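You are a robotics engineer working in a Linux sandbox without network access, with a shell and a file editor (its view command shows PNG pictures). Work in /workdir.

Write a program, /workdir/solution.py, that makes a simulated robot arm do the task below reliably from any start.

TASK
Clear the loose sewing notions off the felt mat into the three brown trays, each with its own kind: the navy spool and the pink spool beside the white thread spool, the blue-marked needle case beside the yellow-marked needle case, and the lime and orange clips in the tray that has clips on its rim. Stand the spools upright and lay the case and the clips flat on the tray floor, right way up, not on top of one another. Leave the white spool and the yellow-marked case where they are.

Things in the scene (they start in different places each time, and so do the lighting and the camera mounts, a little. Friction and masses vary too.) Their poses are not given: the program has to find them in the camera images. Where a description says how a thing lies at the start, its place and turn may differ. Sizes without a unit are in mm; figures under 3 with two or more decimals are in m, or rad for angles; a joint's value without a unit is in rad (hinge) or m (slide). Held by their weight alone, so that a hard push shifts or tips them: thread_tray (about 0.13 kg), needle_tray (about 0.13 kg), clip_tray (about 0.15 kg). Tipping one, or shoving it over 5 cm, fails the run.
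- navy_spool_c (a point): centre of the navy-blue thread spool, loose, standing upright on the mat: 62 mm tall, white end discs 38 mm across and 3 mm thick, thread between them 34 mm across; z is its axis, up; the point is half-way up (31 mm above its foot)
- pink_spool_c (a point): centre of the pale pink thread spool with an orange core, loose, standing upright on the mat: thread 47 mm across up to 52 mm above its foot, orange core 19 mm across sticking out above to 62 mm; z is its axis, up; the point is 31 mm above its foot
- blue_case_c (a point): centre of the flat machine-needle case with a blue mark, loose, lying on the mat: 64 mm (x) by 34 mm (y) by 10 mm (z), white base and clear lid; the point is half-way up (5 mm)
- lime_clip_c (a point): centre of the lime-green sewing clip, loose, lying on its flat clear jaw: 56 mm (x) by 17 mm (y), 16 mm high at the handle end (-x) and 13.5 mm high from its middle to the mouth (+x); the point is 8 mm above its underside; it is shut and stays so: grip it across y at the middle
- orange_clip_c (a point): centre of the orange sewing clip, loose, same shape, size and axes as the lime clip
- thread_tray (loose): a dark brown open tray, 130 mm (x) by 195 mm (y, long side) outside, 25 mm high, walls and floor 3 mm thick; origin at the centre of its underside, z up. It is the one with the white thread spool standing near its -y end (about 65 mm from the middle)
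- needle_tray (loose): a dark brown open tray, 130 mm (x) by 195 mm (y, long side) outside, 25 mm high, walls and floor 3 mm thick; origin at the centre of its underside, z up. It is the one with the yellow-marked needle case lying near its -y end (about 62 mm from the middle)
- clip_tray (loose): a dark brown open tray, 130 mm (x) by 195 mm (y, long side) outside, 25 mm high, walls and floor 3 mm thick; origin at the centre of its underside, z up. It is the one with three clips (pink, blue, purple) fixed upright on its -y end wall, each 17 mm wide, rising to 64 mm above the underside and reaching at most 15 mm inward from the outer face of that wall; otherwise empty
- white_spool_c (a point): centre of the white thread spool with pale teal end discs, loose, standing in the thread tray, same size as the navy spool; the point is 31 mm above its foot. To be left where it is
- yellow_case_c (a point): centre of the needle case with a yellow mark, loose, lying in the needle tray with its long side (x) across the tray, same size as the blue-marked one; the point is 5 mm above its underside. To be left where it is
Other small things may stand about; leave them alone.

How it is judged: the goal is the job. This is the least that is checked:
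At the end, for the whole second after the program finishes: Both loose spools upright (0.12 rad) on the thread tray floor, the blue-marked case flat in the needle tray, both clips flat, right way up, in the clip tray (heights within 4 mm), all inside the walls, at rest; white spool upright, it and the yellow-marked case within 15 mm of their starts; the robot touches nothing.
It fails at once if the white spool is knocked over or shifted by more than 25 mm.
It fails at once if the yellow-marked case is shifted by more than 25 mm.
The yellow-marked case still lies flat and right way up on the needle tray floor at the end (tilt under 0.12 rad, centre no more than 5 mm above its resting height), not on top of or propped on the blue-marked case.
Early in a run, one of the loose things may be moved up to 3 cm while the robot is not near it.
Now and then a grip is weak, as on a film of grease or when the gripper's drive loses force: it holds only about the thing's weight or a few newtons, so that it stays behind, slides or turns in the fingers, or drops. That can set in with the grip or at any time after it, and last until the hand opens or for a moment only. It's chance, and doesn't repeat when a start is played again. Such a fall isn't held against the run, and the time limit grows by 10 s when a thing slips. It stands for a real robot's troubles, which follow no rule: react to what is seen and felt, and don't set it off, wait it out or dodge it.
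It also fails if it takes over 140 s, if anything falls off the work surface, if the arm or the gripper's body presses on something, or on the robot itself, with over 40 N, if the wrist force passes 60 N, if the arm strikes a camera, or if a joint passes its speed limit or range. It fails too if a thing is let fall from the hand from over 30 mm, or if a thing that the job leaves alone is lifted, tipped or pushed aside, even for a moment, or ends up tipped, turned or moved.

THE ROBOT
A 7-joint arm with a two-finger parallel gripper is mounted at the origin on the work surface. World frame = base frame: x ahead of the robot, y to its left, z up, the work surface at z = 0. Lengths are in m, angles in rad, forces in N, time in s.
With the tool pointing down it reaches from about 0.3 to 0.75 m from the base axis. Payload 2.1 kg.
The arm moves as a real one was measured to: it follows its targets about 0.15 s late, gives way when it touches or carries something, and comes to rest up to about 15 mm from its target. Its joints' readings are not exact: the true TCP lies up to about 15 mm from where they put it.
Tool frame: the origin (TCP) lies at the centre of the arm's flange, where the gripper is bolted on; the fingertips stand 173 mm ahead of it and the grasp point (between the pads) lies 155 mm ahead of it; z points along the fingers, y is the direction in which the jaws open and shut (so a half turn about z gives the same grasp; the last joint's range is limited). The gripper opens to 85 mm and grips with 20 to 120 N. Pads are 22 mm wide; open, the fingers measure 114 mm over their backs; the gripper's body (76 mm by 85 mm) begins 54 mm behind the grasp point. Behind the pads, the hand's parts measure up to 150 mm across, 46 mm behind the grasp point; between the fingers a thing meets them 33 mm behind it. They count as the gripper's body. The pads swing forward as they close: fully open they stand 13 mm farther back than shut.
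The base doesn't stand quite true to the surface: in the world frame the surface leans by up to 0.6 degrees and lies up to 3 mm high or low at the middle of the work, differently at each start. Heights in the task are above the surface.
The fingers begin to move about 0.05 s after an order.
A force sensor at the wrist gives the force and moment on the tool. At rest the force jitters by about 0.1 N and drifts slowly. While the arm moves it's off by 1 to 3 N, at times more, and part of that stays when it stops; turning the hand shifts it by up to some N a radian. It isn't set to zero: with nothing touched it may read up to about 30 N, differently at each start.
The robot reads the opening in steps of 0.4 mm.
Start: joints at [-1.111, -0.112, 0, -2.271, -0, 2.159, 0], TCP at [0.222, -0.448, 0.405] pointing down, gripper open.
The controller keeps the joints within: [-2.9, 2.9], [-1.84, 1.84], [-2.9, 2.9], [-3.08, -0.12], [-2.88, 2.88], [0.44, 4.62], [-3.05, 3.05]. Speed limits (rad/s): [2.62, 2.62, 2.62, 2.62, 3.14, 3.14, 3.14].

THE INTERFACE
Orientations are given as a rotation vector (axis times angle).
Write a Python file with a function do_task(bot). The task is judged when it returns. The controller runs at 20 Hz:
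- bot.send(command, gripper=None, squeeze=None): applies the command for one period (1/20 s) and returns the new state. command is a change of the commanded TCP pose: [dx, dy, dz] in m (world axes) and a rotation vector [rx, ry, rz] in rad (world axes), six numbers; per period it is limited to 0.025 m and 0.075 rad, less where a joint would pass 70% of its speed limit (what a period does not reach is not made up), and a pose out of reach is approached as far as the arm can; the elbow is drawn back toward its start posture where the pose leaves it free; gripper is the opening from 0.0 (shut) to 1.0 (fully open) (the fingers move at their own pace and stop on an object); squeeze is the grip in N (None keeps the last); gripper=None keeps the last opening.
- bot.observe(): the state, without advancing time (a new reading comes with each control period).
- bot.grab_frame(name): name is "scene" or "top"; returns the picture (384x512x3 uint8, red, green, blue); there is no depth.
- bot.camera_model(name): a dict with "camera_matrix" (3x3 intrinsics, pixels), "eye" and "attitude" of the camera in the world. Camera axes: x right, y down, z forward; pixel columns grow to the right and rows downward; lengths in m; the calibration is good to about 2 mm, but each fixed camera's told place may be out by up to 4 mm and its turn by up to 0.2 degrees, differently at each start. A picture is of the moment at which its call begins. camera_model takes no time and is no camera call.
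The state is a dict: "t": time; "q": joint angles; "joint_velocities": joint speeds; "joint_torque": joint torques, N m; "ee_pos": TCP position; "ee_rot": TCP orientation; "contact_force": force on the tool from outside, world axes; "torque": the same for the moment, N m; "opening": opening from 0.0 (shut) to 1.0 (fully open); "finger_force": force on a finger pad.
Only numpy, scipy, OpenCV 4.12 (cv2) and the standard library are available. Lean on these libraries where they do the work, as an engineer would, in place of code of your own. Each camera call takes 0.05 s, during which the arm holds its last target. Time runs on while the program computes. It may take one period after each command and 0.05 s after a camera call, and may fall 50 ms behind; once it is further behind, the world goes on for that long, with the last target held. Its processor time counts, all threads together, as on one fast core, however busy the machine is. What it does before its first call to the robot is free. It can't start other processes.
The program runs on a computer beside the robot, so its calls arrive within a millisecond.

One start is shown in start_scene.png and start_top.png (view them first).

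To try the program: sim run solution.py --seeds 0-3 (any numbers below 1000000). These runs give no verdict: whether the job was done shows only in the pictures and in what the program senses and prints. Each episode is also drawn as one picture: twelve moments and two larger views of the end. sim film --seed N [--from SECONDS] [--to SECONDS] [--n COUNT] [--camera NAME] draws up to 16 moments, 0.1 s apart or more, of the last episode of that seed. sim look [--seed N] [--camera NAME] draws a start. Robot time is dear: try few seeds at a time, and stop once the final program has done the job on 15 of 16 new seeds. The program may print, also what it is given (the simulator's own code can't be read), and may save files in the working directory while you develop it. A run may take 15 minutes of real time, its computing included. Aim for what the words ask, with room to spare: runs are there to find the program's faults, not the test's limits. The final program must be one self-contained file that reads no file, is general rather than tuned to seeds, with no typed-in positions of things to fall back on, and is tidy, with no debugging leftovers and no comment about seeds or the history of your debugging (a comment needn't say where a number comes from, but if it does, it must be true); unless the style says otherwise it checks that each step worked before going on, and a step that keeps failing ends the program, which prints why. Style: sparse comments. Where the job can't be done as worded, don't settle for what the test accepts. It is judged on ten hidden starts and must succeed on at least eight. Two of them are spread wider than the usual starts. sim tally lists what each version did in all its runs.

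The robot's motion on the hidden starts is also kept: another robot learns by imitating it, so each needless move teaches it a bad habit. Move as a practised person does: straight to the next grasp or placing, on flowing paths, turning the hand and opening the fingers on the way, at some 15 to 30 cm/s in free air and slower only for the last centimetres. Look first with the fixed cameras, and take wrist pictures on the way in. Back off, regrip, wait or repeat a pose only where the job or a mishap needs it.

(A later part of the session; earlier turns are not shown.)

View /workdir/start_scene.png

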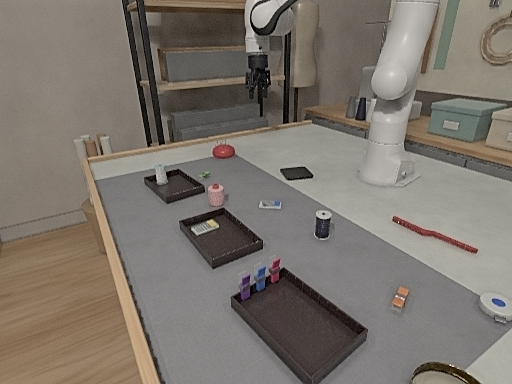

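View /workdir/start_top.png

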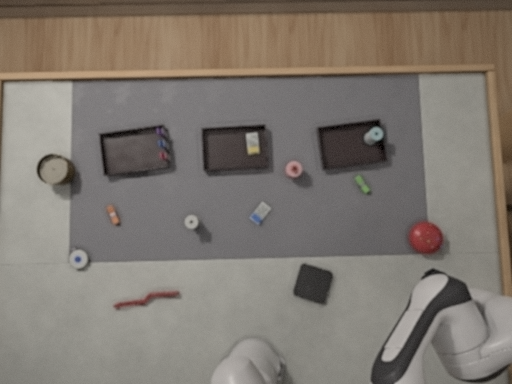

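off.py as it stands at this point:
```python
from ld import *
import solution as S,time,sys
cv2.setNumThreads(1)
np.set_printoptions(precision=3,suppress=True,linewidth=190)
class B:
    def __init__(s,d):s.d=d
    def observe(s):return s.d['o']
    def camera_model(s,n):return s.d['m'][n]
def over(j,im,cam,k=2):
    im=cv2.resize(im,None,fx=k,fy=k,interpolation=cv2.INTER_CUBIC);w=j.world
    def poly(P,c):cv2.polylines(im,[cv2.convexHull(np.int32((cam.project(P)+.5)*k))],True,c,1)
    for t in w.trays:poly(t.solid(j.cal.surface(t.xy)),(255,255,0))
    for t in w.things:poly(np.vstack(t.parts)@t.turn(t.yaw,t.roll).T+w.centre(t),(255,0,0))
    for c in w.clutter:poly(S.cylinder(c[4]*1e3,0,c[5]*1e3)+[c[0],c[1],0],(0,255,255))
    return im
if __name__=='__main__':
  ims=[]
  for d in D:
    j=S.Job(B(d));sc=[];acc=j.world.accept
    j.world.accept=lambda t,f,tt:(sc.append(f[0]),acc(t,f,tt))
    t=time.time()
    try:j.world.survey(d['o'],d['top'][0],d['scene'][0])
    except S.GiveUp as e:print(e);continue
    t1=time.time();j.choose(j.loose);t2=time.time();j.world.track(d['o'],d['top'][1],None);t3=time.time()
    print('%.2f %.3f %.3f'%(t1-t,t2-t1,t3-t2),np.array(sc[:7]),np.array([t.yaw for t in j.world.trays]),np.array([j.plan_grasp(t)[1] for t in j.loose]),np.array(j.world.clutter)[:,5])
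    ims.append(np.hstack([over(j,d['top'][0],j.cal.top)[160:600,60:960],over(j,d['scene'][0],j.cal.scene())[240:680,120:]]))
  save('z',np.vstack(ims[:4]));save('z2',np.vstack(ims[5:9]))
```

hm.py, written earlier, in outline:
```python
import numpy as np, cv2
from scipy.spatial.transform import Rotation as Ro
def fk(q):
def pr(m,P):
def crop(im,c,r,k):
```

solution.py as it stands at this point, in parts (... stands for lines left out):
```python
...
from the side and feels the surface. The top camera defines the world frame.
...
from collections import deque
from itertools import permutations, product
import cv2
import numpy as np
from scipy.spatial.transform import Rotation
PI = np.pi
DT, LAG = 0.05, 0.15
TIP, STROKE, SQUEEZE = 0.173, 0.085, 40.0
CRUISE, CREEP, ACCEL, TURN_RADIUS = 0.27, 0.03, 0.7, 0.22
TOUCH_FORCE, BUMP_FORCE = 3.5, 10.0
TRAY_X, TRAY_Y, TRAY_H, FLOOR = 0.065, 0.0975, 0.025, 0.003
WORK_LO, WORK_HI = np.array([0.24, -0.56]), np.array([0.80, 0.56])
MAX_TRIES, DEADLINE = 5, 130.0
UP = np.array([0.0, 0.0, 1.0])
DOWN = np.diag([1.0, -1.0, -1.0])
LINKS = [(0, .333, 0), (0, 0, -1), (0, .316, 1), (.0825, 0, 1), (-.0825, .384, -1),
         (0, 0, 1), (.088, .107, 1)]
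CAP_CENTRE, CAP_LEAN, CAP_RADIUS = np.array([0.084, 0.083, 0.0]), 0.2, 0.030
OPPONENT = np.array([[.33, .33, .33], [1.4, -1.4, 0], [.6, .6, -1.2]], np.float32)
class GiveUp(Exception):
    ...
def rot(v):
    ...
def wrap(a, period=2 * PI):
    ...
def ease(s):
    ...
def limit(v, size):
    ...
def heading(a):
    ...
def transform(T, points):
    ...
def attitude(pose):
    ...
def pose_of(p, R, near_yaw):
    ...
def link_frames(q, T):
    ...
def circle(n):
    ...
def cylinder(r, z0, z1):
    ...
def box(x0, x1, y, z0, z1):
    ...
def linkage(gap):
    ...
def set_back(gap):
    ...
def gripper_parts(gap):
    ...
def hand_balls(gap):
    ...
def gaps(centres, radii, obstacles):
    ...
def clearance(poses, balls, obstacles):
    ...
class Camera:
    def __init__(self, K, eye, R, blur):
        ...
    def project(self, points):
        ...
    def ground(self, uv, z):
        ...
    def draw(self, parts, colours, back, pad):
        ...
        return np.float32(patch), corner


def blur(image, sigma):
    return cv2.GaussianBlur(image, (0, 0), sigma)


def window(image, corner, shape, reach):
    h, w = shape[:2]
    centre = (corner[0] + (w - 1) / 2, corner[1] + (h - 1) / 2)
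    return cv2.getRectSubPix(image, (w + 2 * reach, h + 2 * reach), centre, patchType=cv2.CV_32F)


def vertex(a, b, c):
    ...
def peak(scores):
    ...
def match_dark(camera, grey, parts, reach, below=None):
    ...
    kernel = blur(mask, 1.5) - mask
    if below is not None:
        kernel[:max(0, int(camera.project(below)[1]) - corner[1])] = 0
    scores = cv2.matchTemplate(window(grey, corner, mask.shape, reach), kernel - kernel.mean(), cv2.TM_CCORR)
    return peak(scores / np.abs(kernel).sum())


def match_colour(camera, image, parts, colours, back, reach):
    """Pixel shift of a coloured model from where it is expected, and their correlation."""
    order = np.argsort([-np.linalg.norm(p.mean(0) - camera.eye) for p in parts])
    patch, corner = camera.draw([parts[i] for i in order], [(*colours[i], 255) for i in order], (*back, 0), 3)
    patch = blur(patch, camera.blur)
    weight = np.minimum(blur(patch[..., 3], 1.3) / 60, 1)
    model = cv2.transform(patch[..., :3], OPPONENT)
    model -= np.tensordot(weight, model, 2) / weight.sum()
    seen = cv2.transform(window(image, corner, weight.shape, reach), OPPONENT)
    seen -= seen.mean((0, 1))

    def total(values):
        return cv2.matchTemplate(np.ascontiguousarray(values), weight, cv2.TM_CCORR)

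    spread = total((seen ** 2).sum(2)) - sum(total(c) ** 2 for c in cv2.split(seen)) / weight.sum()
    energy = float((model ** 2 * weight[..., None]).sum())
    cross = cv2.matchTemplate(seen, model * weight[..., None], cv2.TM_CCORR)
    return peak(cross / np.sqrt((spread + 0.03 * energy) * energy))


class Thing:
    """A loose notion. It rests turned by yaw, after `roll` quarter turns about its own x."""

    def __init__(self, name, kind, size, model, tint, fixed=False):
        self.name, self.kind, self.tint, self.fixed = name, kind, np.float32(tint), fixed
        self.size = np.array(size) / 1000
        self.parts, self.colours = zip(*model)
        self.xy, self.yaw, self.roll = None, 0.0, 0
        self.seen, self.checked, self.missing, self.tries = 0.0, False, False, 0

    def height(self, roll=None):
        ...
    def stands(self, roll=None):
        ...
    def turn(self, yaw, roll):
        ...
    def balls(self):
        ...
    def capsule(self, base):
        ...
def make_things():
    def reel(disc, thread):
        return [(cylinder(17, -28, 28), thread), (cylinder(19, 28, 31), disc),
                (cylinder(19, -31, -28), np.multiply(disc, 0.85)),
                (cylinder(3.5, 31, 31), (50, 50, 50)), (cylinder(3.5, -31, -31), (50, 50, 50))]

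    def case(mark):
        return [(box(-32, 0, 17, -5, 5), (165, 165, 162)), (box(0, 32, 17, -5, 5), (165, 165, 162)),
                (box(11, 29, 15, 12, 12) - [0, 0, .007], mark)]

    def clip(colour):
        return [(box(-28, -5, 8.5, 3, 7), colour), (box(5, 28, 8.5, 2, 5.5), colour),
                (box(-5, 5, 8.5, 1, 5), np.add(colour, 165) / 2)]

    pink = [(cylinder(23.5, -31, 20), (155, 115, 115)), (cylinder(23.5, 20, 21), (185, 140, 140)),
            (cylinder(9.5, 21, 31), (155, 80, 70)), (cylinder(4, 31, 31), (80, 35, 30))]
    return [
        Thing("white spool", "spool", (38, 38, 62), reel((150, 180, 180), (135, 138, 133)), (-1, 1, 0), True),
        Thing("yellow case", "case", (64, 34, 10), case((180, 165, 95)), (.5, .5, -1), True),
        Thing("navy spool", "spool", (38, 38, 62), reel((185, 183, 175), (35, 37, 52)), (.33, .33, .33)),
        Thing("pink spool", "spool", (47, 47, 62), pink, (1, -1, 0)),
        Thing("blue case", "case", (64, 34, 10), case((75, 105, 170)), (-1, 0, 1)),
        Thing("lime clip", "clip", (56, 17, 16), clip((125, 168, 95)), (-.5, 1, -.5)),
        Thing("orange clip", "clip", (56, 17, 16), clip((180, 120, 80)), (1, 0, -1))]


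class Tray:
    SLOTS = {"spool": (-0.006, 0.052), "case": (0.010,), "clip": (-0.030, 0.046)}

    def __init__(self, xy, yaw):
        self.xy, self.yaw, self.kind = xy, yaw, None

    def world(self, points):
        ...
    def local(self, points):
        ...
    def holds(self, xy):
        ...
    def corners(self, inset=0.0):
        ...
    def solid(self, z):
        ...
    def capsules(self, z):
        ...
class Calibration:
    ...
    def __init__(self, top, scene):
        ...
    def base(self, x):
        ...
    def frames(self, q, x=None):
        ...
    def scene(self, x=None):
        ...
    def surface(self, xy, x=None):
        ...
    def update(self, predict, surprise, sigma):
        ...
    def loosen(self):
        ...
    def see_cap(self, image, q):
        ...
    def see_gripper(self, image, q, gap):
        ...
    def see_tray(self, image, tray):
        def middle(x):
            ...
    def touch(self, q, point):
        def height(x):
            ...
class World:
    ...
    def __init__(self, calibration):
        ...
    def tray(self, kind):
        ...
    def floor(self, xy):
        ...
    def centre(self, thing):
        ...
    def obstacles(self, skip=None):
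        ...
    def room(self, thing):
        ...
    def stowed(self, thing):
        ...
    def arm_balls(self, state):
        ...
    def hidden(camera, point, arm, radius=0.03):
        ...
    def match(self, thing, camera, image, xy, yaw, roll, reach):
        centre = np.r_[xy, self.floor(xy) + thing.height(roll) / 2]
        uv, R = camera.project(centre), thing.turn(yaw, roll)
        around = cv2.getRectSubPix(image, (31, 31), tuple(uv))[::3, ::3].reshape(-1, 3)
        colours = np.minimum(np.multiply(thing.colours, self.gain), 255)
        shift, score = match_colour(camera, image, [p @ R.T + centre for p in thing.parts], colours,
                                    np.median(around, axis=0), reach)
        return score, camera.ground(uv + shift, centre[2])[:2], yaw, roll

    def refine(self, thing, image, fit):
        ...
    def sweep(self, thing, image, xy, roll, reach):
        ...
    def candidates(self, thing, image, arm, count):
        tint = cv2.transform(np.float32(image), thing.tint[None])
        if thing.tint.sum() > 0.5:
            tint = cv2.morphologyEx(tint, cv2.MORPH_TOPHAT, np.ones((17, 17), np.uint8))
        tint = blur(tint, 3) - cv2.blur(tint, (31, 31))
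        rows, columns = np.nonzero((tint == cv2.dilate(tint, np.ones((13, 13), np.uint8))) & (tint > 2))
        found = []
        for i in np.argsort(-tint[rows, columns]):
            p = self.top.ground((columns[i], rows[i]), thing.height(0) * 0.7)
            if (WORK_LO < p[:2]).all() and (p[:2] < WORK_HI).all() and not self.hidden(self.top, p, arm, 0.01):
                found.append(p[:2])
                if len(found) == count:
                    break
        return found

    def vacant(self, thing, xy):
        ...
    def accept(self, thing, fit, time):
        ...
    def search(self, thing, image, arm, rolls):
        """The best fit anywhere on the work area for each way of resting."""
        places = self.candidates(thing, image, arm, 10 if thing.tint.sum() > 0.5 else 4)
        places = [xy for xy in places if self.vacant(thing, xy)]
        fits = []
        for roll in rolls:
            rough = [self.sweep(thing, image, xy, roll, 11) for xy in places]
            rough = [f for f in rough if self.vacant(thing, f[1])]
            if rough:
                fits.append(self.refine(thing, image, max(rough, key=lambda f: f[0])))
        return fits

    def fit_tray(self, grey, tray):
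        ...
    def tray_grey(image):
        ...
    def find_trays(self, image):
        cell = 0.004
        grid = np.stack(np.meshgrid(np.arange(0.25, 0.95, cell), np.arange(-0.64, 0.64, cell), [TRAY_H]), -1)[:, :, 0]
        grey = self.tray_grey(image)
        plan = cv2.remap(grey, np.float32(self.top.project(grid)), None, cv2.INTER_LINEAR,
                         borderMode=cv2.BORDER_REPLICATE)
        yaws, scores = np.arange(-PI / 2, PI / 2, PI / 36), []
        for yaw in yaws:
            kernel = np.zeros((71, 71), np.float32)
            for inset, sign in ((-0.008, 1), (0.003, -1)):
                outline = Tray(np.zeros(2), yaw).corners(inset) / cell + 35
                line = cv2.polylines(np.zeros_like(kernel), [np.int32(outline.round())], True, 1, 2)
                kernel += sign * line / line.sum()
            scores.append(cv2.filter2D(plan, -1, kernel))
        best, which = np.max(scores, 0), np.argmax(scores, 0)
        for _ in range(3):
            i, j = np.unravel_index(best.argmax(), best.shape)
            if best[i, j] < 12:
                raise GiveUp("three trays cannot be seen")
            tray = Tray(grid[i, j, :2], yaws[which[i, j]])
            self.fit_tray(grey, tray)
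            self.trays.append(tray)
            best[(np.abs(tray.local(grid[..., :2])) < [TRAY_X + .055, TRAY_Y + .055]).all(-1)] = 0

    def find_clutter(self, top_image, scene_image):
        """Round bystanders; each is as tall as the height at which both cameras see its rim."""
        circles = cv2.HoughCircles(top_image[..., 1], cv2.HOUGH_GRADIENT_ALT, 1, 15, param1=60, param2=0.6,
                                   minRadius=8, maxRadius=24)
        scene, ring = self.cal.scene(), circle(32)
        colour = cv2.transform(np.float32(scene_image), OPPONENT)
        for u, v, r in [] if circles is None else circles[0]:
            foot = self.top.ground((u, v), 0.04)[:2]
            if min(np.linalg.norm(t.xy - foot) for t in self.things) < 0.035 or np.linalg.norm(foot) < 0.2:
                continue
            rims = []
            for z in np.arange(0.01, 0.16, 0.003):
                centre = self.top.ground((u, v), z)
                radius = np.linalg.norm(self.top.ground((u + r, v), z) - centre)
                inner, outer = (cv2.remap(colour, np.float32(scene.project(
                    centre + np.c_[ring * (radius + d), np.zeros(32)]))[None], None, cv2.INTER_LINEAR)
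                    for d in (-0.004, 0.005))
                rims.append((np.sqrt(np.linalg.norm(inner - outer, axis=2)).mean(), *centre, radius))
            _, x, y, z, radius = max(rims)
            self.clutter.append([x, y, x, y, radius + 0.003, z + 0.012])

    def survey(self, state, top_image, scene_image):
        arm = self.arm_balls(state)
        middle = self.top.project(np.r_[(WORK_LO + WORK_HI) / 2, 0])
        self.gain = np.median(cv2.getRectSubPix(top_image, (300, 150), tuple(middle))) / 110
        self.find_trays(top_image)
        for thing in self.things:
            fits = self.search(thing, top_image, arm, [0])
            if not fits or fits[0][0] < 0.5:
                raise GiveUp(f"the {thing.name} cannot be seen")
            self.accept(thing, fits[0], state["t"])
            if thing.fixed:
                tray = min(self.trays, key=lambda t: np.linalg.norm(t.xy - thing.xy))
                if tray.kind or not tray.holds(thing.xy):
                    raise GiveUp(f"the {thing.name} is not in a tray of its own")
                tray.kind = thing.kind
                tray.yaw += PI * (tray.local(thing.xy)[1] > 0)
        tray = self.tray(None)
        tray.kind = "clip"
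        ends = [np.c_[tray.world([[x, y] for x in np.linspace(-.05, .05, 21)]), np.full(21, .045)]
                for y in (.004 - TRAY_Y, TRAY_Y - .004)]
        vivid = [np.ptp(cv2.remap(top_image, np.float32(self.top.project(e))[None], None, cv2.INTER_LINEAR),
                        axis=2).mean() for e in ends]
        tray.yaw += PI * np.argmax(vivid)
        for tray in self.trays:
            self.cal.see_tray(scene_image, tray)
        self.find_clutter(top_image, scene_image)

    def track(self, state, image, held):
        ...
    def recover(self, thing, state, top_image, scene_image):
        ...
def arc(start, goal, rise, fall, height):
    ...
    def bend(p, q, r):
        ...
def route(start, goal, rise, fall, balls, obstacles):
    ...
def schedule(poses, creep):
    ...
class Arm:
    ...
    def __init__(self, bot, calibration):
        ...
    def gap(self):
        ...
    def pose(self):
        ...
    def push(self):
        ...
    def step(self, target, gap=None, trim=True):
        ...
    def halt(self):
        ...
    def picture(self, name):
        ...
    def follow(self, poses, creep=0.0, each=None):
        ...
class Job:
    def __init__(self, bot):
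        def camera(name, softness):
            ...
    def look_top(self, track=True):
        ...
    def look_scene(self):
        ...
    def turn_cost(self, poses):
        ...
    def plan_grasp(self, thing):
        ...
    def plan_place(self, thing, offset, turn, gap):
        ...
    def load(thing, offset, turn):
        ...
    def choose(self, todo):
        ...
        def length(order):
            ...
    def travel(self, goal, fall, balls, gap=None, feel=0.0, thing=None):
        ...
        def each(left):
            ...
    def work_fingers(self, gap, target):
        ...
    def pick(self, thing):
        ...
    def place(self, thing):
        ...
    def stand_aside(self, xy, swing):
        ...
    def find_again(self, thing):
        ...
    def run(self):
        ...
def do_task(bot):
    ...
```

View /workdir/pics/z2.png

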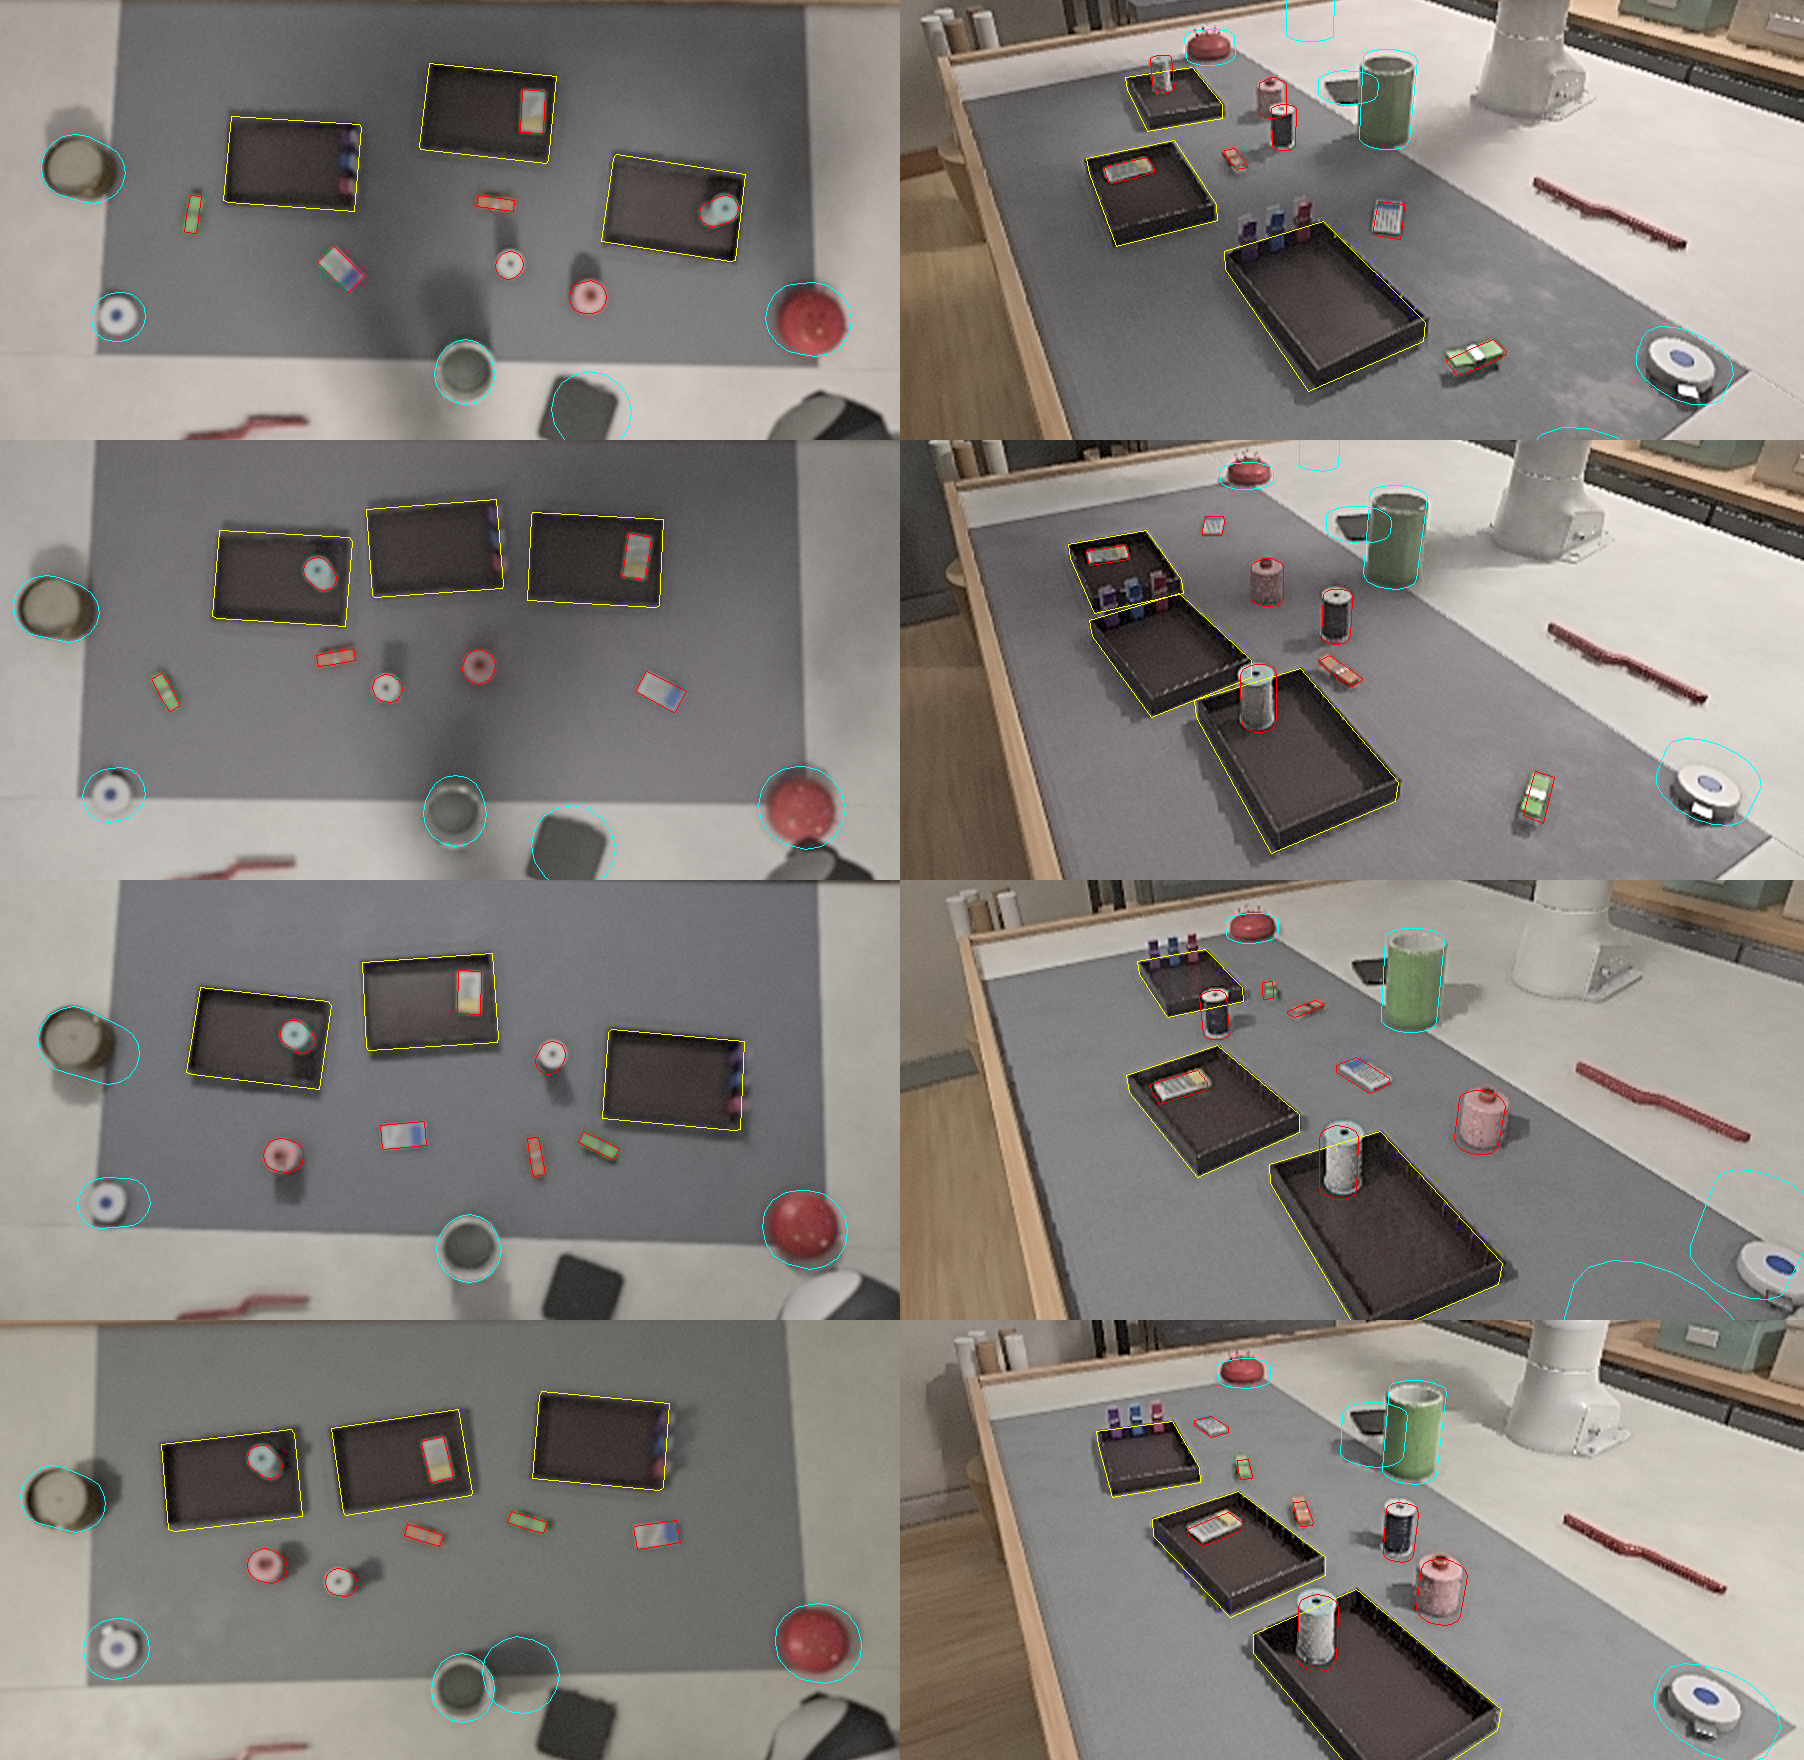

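```bash
cd /workdir; cat > a6.py <<'E'
from off import *
from hm import crop
rows=[]
for k,d in enumerate(D):
    j=S.Job(B(d));w=j.world;im=d['top'][0]
    try:w.survey(d['o'],im,d['scene'][0])
    except S.GiveUp as e:
        t=[t for t in w.things if t.xy is None][0];print(k,e,[(xy,w.sweep(t,im,xy,0,11)[0]) for xy in w.candidates(t,im,w.arm_balls(d['o']),8)]);continue
    r=[]
    for t in w.things[2:]:
        c=w.centre(t);P=[p@t.turn(t.yaw,0).T+c for p in t.parts];uv=w.top.project(c)
        o=np.argsort([-np.linalg.norm(p.mean(0)-w.top.eye) for p in P])
        pa,co=w.top.draw([P[i] for i in o],[np.multiply(t.colours[i],w.gain) for i in o],np.median(crop(im,uv,15,1).reshape(-1,3),0),12)
        r+=[crop(im,uv,15,6),crop(np.uint8(S.blur(pa,.9)),uv-co,15,6)]
    rows.append(np.hstack(r))
save('z',np.vstack(rows[:4]+rows[-2:]))
E
python3 a6.py
```

View /workdir/pics/z.png

```text
8 the orange clip cannot be seen [(array([ 0.322, -0.522]), 0.2499016970396042), (array([0.516, 0.176]), 0.3634727895259857), (array([ 0.321, -0.486]), 0.23013076186180115), (array([ 0.277, -0.482]), 0.265349417924881), (array([ 0.284, -0.53 ]), 0.2625439167022705), (array([0.402, 0.452]), 0.35163912177085876), (array([ 0.489, -0.185]), 0.8091437220573425), (array([ 0.496, -0.218]), 0.8050798773765564)]
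13 the white spool cannot be seen [(array([ 0.346, -0.505]), 0.475898414850235), (array([ 0.311, -0.54 ]), 0.32857853174209595), (array([ 0.309, -0.42 ]), 0.07482105493545532), (array([0.454, 0.06 ]), 0.20758871734142303), (array([0.427, 0.043]), 0.17351172864437103), (array([ 0.533, -0.363]), 0.9097492098808289), (array([ 0.656, -0.101]), 0.2891858220100403), (array([0.4  , 0.355]), 0.43704015016555786)]
```

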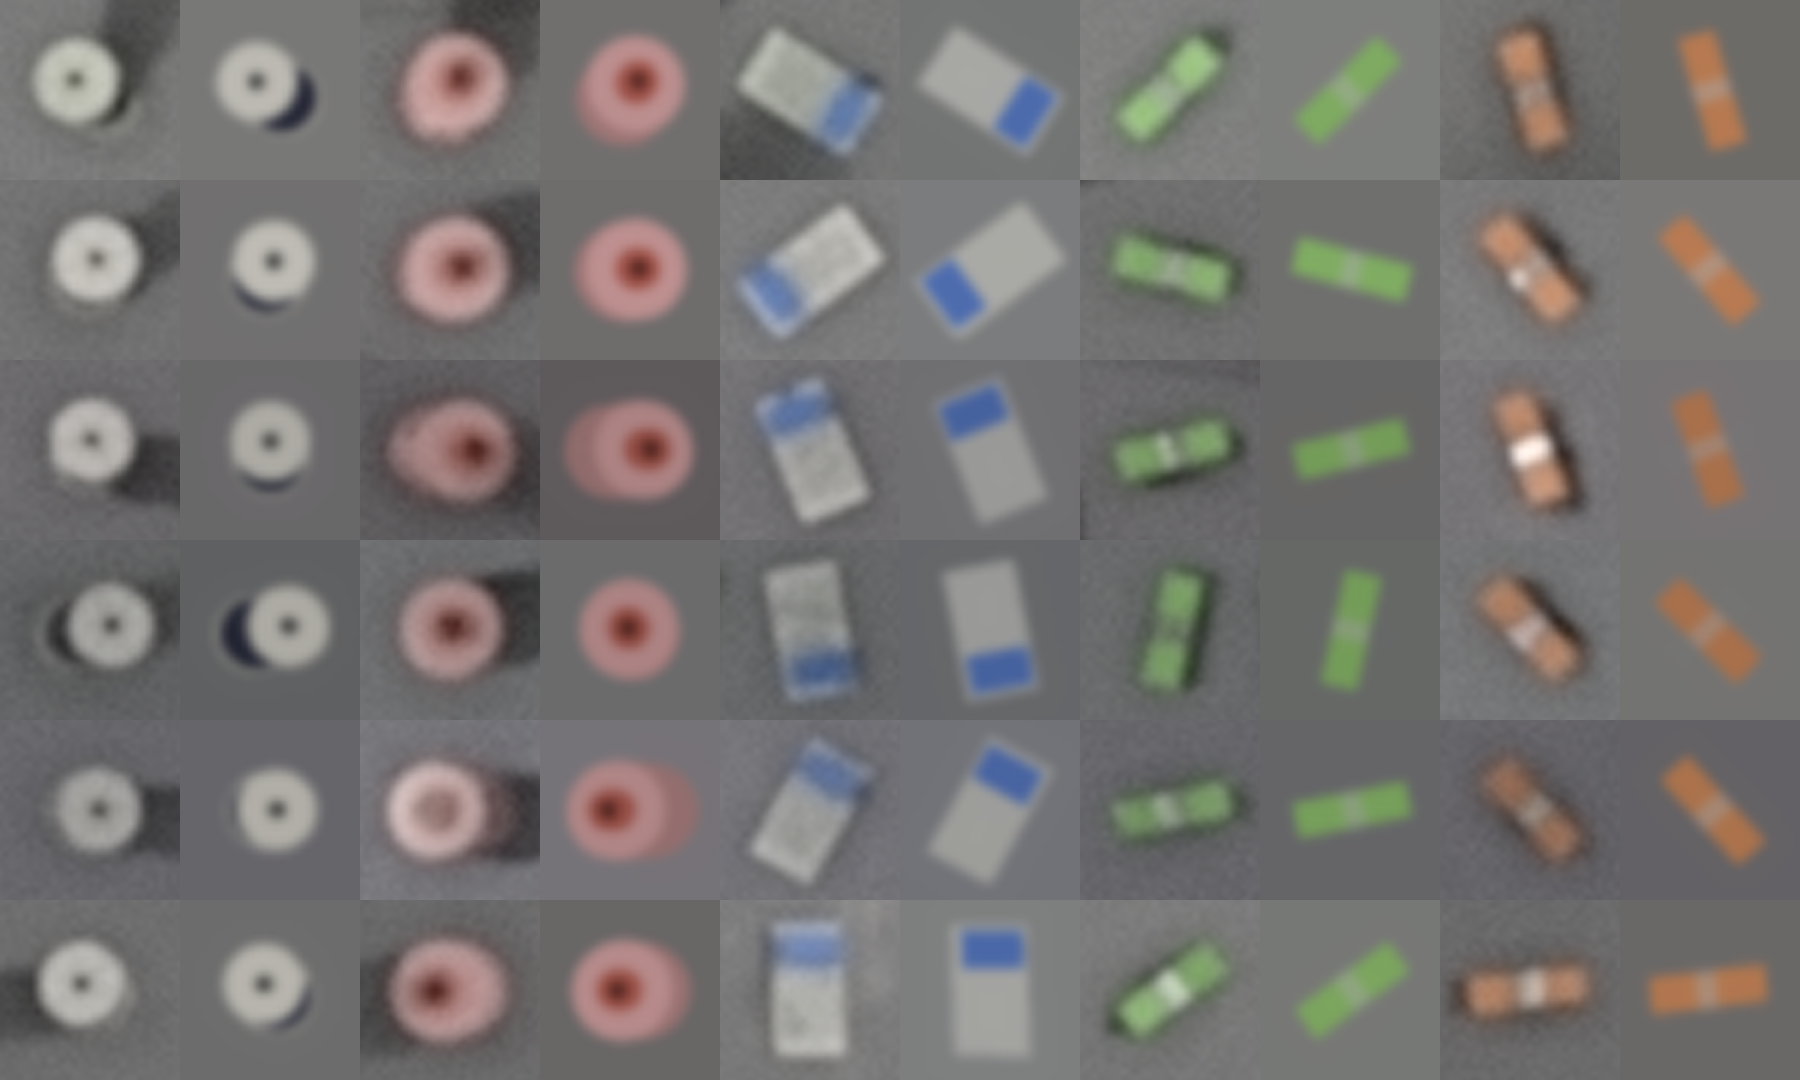

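```bash
cd /workdir; cat > p1.py <<'E'
s=open('solution.py').read()
def rep(a,b):
    global s
    assert s.count(a)==1,(s.count(a),a)
    s=s.replace(a,b)
E
cat > p.py <<'E'
exec(open('p1.py').read())
rep("def match_colour(camera, image, parts, colours, back, reach):","def match_colour(camera, image, parts, colours, back, shading, reach):")
rep("""    model = cv2.transform(patch[..., :3], OPPONENT)
""","""    mix = OPPONENT * np.float32([[shading], [1], [1]])
    model = cv2.transform(patch[..., :3], mix)
    model[..., 1:] = blur(model[..., 1:], 1.3 * camera.blur)  # the cameras blur colour more than brightness
""")
rep("weight.shape, reach), OPPONENT)","weight.shape, reach), mix)")
rep("(*back, 0), 3)","(*back, 0), 4)")
rep("blur(patch[..., 3], 1.3) / 60","blur(patch[..., 3], 1.6) / 50")
rep("""size, model, tint, fixed=False):
        self.name, self.kind, self.tint, self.fixed = name, kind, np.float32(tint), fixed
""","""size, model, mark, shading, fixed=False):
        self.name, self.kind, self.shading, self.fixed = name, kind, shading, fixed
        self.hue = None if mark is None else OPPONENT[1:] @ np.float32(mark)
""")
a=s.index("    pink = [(cyl");b=s.index("class Tray:")
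s=s[:a]+'''    teal, yellow, blue, rose = (150, 180, 180), (180, 165, 95), (85, 112, 170), (185, 142, 140)
    lime, orange = (128, 170, 98), (185, 125, 88)
    pink = [(cylinder(23.5, -31, 20), (155, 118, 116)), (cylinder(23.5, 20, 21), rose),
            (cylinder(9.5, 21, 31), (150, 85, 75)), (cylinder(5, 31, 31), (80, 35, 30))]
    return [
        Thing("white spool", "spool", (38, 38, 62), reel(teal, (135, 138, 133)), teal, 1.0, True),
        Thing("yellow case", "case", (64, 34, 10), case(yellow), yellow, 1.0, True),
        Thing("navy spool", "spool", (38, 38, 62), reel((185, 183, 175), (42, 43, 52)), None, 1.0),
        Thing("pink spool", "spool", (47, 47, 62), pink, rose, 0.5),
        Thing("blue case", "case", (64, 34, 10), case(blue), blue, 1.0),
        Thing("lime clip", "clip", (56, 17, 16), clip(lime), lime, 0.4),
        Thing("orange clip", "clip", (56, 17, 16), clip(orange), orange, 0.4)]


'''+s[b:]
rep("np.median(around, axis=0), reach)","np.median(around, axis=0), thing.shading, reach)")
a=s.index("        tint = cv2.transform(np.float32(image), thing.tint");b=s.index("        rows, columns = np.nonzero")
s=s[:a]+'''        if thing.hue is None:
            tint = np.float32(cv2.morphologyEx(image[..., 1], cv2.MORPH_TOPHAT, np.ones((17, 17), np.uint8)))
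        else:
            u, v = thing.hue / np.linalg.norm(thing.hue)
            along, across = cv2.split(cv2.transform(np.float32(image), np.float32([[u, v], [-v, u]]) @ OPPONENT[1:]))
            tint = along - np.abs(across)
        tint = np.maximum(blur(tint, 3), 0)
        tint -= cv2.blur(tint, (31, 31))
'''+s[b:]
rep("""10 if thing.tint.sum() > 0.5 else 4)""","12)")
rep("""            rough = [self.sweep(thing, image, xy, roll, 11) for xy in places]
            rough = [f for f in rough if self.vacant(thing, f[1])]
""","""            rough = []
            for xy in places:
                fit = self.sweep(thing, image, xy, roll, 11)
                if self.vacant(thing, fit[1]):
                    rough.append(fit)
                    if fit[0] > 0.8:
                        break
""")
rep("param2=0.6,","param2=0.65,")
rep("""            if min(np.linalg.norm(t.xy - foot) for t in self.things) < 0.035 or np.linalg.norm(foot) < 0.2:
                continue
""","""            if min(np.linalg.norm(t.xy - foot) for t in self.things) < 0.035 or foot[0] < 0.24:
                continue
""")
rep("""                inner, outer = (cv2.remap(colour, np.float32(scene.project(
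                    centre + np.c_[ring * (radius + d), np.zeros(32)]))[None], None, cv2.INTER_LINEAR)
                    for d in (-0.004, 0.005))
                rims.append((np.sqrt(np.linalg.norm(inner - outer, axis=2)).mean(), *centre, radius))
            _, x, y, z, radius = max(rims)
""","""                inner, outer = (sample(colour, scene.project(centre + np.c_[ring * (radius + d), np.zeros(32)]))
                                for d in (-0.004, 0.005))
                rims.append((np.sqrt(np.linalg.norm(inner - outer, axis=1)).mean() - 5 * z, *centre, radius))
            _, x, y, z, radius = max(rims)
""")
rep("""        vivid = [np.ptp(cv2.remap(top_image, np.float32(self.top.project(e))[None], None, cv2.INTER_LINEAR),
                        axis=2).mean() for e in ends]
""","""        vivid = [np.ptp(sample(top_image, self.top.project(e)), axis=1).mean() for e in ends]
""")
rep("""        plan = cv2.remap(grey, np.float32(self.top.project(grid)), None, cv2.INTER_LINEAR,
                         borderMode=cv2.BORDER_REPLICATE)
""","""        plan = sample(grey, self.top.project(grid))
""")
rep("def window(",'''def sample(image, uv):
    values = cv2.remap(image, np.float32(uv).reshape(-1, *uv.shape[-2:]), None, cv2.INTER_LINEAR,
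                       borderMode=cv2.BORDER_REPLICATE)
    return values if uv.ndim == 3 else values[0]


def window(''')
open('solution.py','w').write(s)
E
python3 p.py; python3 off.py
cat > mk.py <<'E'
import sys
s=open('solution.py').read()+open('rec.py').read()+(open(sys.argv[1]).read() if len(sys.argv)>1 else '')
open('dev.py','w').write(s)
E
cat > rec.py <<'E'

import pickle,time,traceback
_do=do_task
class Rec:
    def __init__(s,b): s.b=b;s.log=[];s.shots=[];s.ev=[];s.job=None
    def observe(s): return s.b.observe()
    def camera_model(s,n): return s.b.camera_model(n)
    def grab_frame(s,n):
        o=s.b.observe();im=s.b.grab_frame(n);s.shots.append((n,o,im));return im
    def send(s,c,gripper=None,squeeze=None):
        o=s.b.send(c,gripper=gripper,squeeze=squeeze);a=s.job.arm
        s.log.append((o,a.target.copy(),a.bias.copy(),a.trim.copy(),np.array(c),gripper,s.job.cal.x.copy()));return o
def do_task(bot):
    r=Rec(bot);np.set_printoptions(precision=3,suppress=True,linewidth=200)
    init=Job.__init__
    def i2(s,b): init(s,b);r.job=s
    Job.__init__=i2
    def wrapm(C,n,f):
        g=getattr(C,n)
        def h(s,*a,**k):
            t=bot.observe()['t'];v=g(s,*a,**k);f(s,a,v,t);return v
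        setattr(C,n,h)
    T=lambda:bot.observe()['t']
    def pk(s,a,v,t):
        th=a[0];p=s.arm.pose();r.ev.append((T(),'pick',th.name,th.xy,th.yaw,th.roll,v))
        print('%.1f pick %s %s roll %d gap %.1f err %s z %.1f'%(T(),th.name,v,th.roll,s.arm.gap*1e3,((p[:2]-th.xy)*1e3).round(1),(p[2]-s.world.floor(th.xy))*1e3))
    def pl(s,a,v,t):
        th=a[0];r.ev.append((T(),'place',th.name,th.xy,th.yaw,th.roll,v));print('%.1f place %s %s'%(T(),th.name,v))
    wrapm(Job,'pick',pk);wrapm(Job,'place',pl)
    wrapm(Job,'travel',lambda s,a,v,t:(r.ev.append((T(),'travel',v,s.held is not None)),print('   travel',v,((s.arm.pose()-a[0])*1e3).round(1))))
    acc=World.accept
    def a2(s,th,f,t):
        if th.xy is not None and (not th.checked or np.linalg.norm(f[1]-th.xy)>.004): print('   %.1f saw %s score %.2f roll %d moved %s turned %.2f'%(t,th.name,f[0],f[3],((f[1]-th.xy)*1e3).round(1),wrap(f[2]-th.yaw,PI)))
        acc(s,th,f,t)
    World.accept=a2
    try:
        if 'hook' in globals(): hook(r)
        _do(r)
    except Exception: print(traceback.format_exc())
    m={n:bot.camera_model(n) for n in('top','scene')}
    pickle.dump(dict(m=m,log=r.log,shots=r.shots,ev=r.ev),open('d/r_%d.pkl'%(time.time()*1000),'wb'))
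E
python3 mk.py; sim run dev.py --seeds 0
```

```text
0.65 0.026 0.021 [0.938 0.949 0.888 0.935 0.918 0.898 0.919] [ 0.133 -0.047  0.008] [0.066 0.018 0.052 0.08  0.055] [0.073 0.043 0.022 0.133 0.106]
0.67 0.038 0.035 [0.929 0.954 0.926 0.933 0.921 0.914 0.9  ] [-0.153 -0.153  0.065] [0.042 0.052 0.077 0.021 0.098] [0.133 0.082 0.028 0.034]
1.12 0.033 0.032 [0.939 0.957 0.904 0.944 0.928 0.906 0.797] [-0.136 -0.122 -0.1  ] [0.029 0.068 0.11  0.019 0.082] [0.022 0.07  0.028 0.043 0.025 0.022]
0.70 0.032 0.031 [0.919 0.952 0.945 0.91  0.937 0.901 0.875] [-0.14  -0.073 -0.074] [0.05  0.085 0.017 0.017 0.042] [0.028 0.082 0.037]
0.80 0.034 0.032 [0.921 0.913 0.934 0.911 0.923 0.838 0.927] [-0.008 -0.101  0.02 ] [0.028 0.024 0.101 0.052 0.023] [0.025 0.076 0.022 0.022]
0.78 0.029 0.032 [0.908 0.95  0.941 0.877 0.913 0.911 0.925] [-0.099 -0.142 -0.053] [0.042 0.053 0.043 0.019 0.022] [0.07  0.136 0.046 0.022]
0.67 0.034 0.030 [0.946 0.946 0.954 0.947 0.933 0.879 0.919] [-0.047 -0.048  0.087] [0.026 0.068 0.077 0.079 0.017] [0.076 0.136 0.022 0.022 0.034]
0.69 0.021 0.022 [0.883 0.918 0.92  0.901 0.94  0.904 0.937] [-0.091 -0.066  0.092] [0.048 0.057 0.073 0.014 0.029] [0.067 0.022 0.028 0.022]
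0.67 0.023 0.024 [0.891 0.954 0.879 0.952 0.939 0.904 0.913] [-0.039 -0.09   0.088] [0.05  0.055 0.036 0.053 0.062] [0.073 0.163 0.136 0.022 0.028 0.031]
0.67 0.022 0.022 [0.919 0.954 0.897 0.87  0.916 0.905 0.936] [-0.118  0.093  0.13 ] [0.05  0.022 0.017 0.028 0.018] [0.031 0.136 0.082 0.022 0.07 ]
0.61 0.021 0.021 [0.945 0.96  0.903 0.925 0.909 0.907 0.911] [ 0.085 -0.027 -0.119] [0.072 0.084 0.016 0.006 0.06 ] [0.073 0.022 0.133 0.028]
0.64 0.021 0.030 [0.844 0.953 0.938 0.682 0.906 0.916 0.924] [ 0.091 -0.152 -0.067] [0.072 0.041 0.042 0.042 0.05 ] [0.136 0.073 0.031 0.022 0.022]
0.81 0.035 0.033 [0.942 0.946 0.927 0.94  0.86  0.885 0.88 ] [-0.102 -0.119  0.003] [0.068 0.103 0.054 0.032 0.039] [0.07  0.13  0.04  0.022 0.058 0.022]
1.20 0.021 0.021 [0.935 0.963 0.767 0.94  0.875 0.828 0.904] [-0.108 -0.171  0.035] [0.032 0.034 0.073 0.072 0.016] [0.067 0.13  0.034 0.07  0.046 0.052]
seed 0: ran (51.13 s, 0.78 s of it while the program computed)
  peaks (forces smoothed over 0.04 s; joint_speed as a share of its limit): {'wrist_N': 21.97, 'joint_speed': 0.51}
  printed:
       travel None [ 1.8 -1.8 -1.9  5.4 -3.6 -5.7]
    3.2 pick pink spool True roll 0 gap 46.0 err [ 4.8 -1.4] z 16.7
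       travel contact [  6.3  -1.2  -2.9 -17.9  13.5  -8.7]
    6.4 place pink spool True
       travel contact [  1.9  -2.4  -1.4  -1.5 -21.5  21.6]
    9.2 pick blue case True roll 0 gap 32.4 err [ 5.  -2.1] z 0.5
       travel contact [ 5.2  2.1 -1.7  7.6  9.6 19.1]
    12.7 place blue case True
       13.2 saw pink spool score 0.90 roll 0 moved [8.6 2.7] turned 0.00
       travel None [ -6.4   2.    3.2   1.4 -13.    0.8]
    15.0 pick navy spool True roll 0 gap 33.1 err [ 0.  -0.8] z 20.5
       16.2 saw yellow case score 0.94 roll 0 moved [ 5.  -3.3] turned -0.01
       travel None [  3.2  -1.4  -8.7 -12.1  -6.   14.9]
    18.0 place navy spool True
       18.5 saw blue case score 0.93 roll 0 moved [15.4  7.8] turned -0.00
       travel contact [-6.3  2.5 -2.9  7.7 -8.8 -4.4]
    20.8 pick orange clip True roll 0 gap 15.7 err [-3.2  4.1] z 0.6
       22.3 saw navy spool score 0.94 roll 0 moved [3.5 8.1] turned 0.00
       travel contact [ 3.9  0.5 -2.6 20.6 15.4 16.4]
    24.4 place orange clip True
       travel contact [-13.1   1.1  10.1 -22.3 -13.6 -21.3]
    the fingers met something above the lime clip
    26.3 pick lime clip False roll 0 gap 47.0 err [-13.1   1.2] z 9.3
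       28.3 saw orange clip score 0.92 roll 0 moved [10.4  2.7] turned -0.02
       28.3 saw lime clip score 0.93 roll 2 moved [-6.2 -1.7] turned -0.01
       travel contact [  4.5   0.9  -3.6  24.5  11.6 -40.3]
    the fingers missed the lime clip
    33.1 pick lime clip False roll 2 gap 84.4 err [6.5 1.1] z 3.6
       35.2 saw lime clip score 0.92 roll 2 moved [-4.9 31.1] turned 0.43
       travel contact [ 3.  -1.4 -0.9 -5.9 31.9  9. ]
    the fingers missed the lime clip
    39.0 pick lime clip False roll 2 gap 84.4 err [ 5.1 -4.9] z 6.3
       41.2 saw lime clip score 0.93 roll 0 moved [-4.1  1.5] turned -0.00
       travel contact [  4.7  -0.4  -3.9   5.7  -3.8 -37.3]
    45.0 pick lime clip True roll 0 gap 15.7 err [6.2 0.3] z 0.9
       travel contact [  3.   -0.9  -4.2   9.9  18.  -15.4]
    47.3 place lime clip True
       49.7 saw lime clip score 0.93 roll 0 moved [12.5 -1.4] turned -0.09
    all five notions are in their trays
seed 0 drawn, picture: /workdir/pics/film_16_0.png
1 run
```

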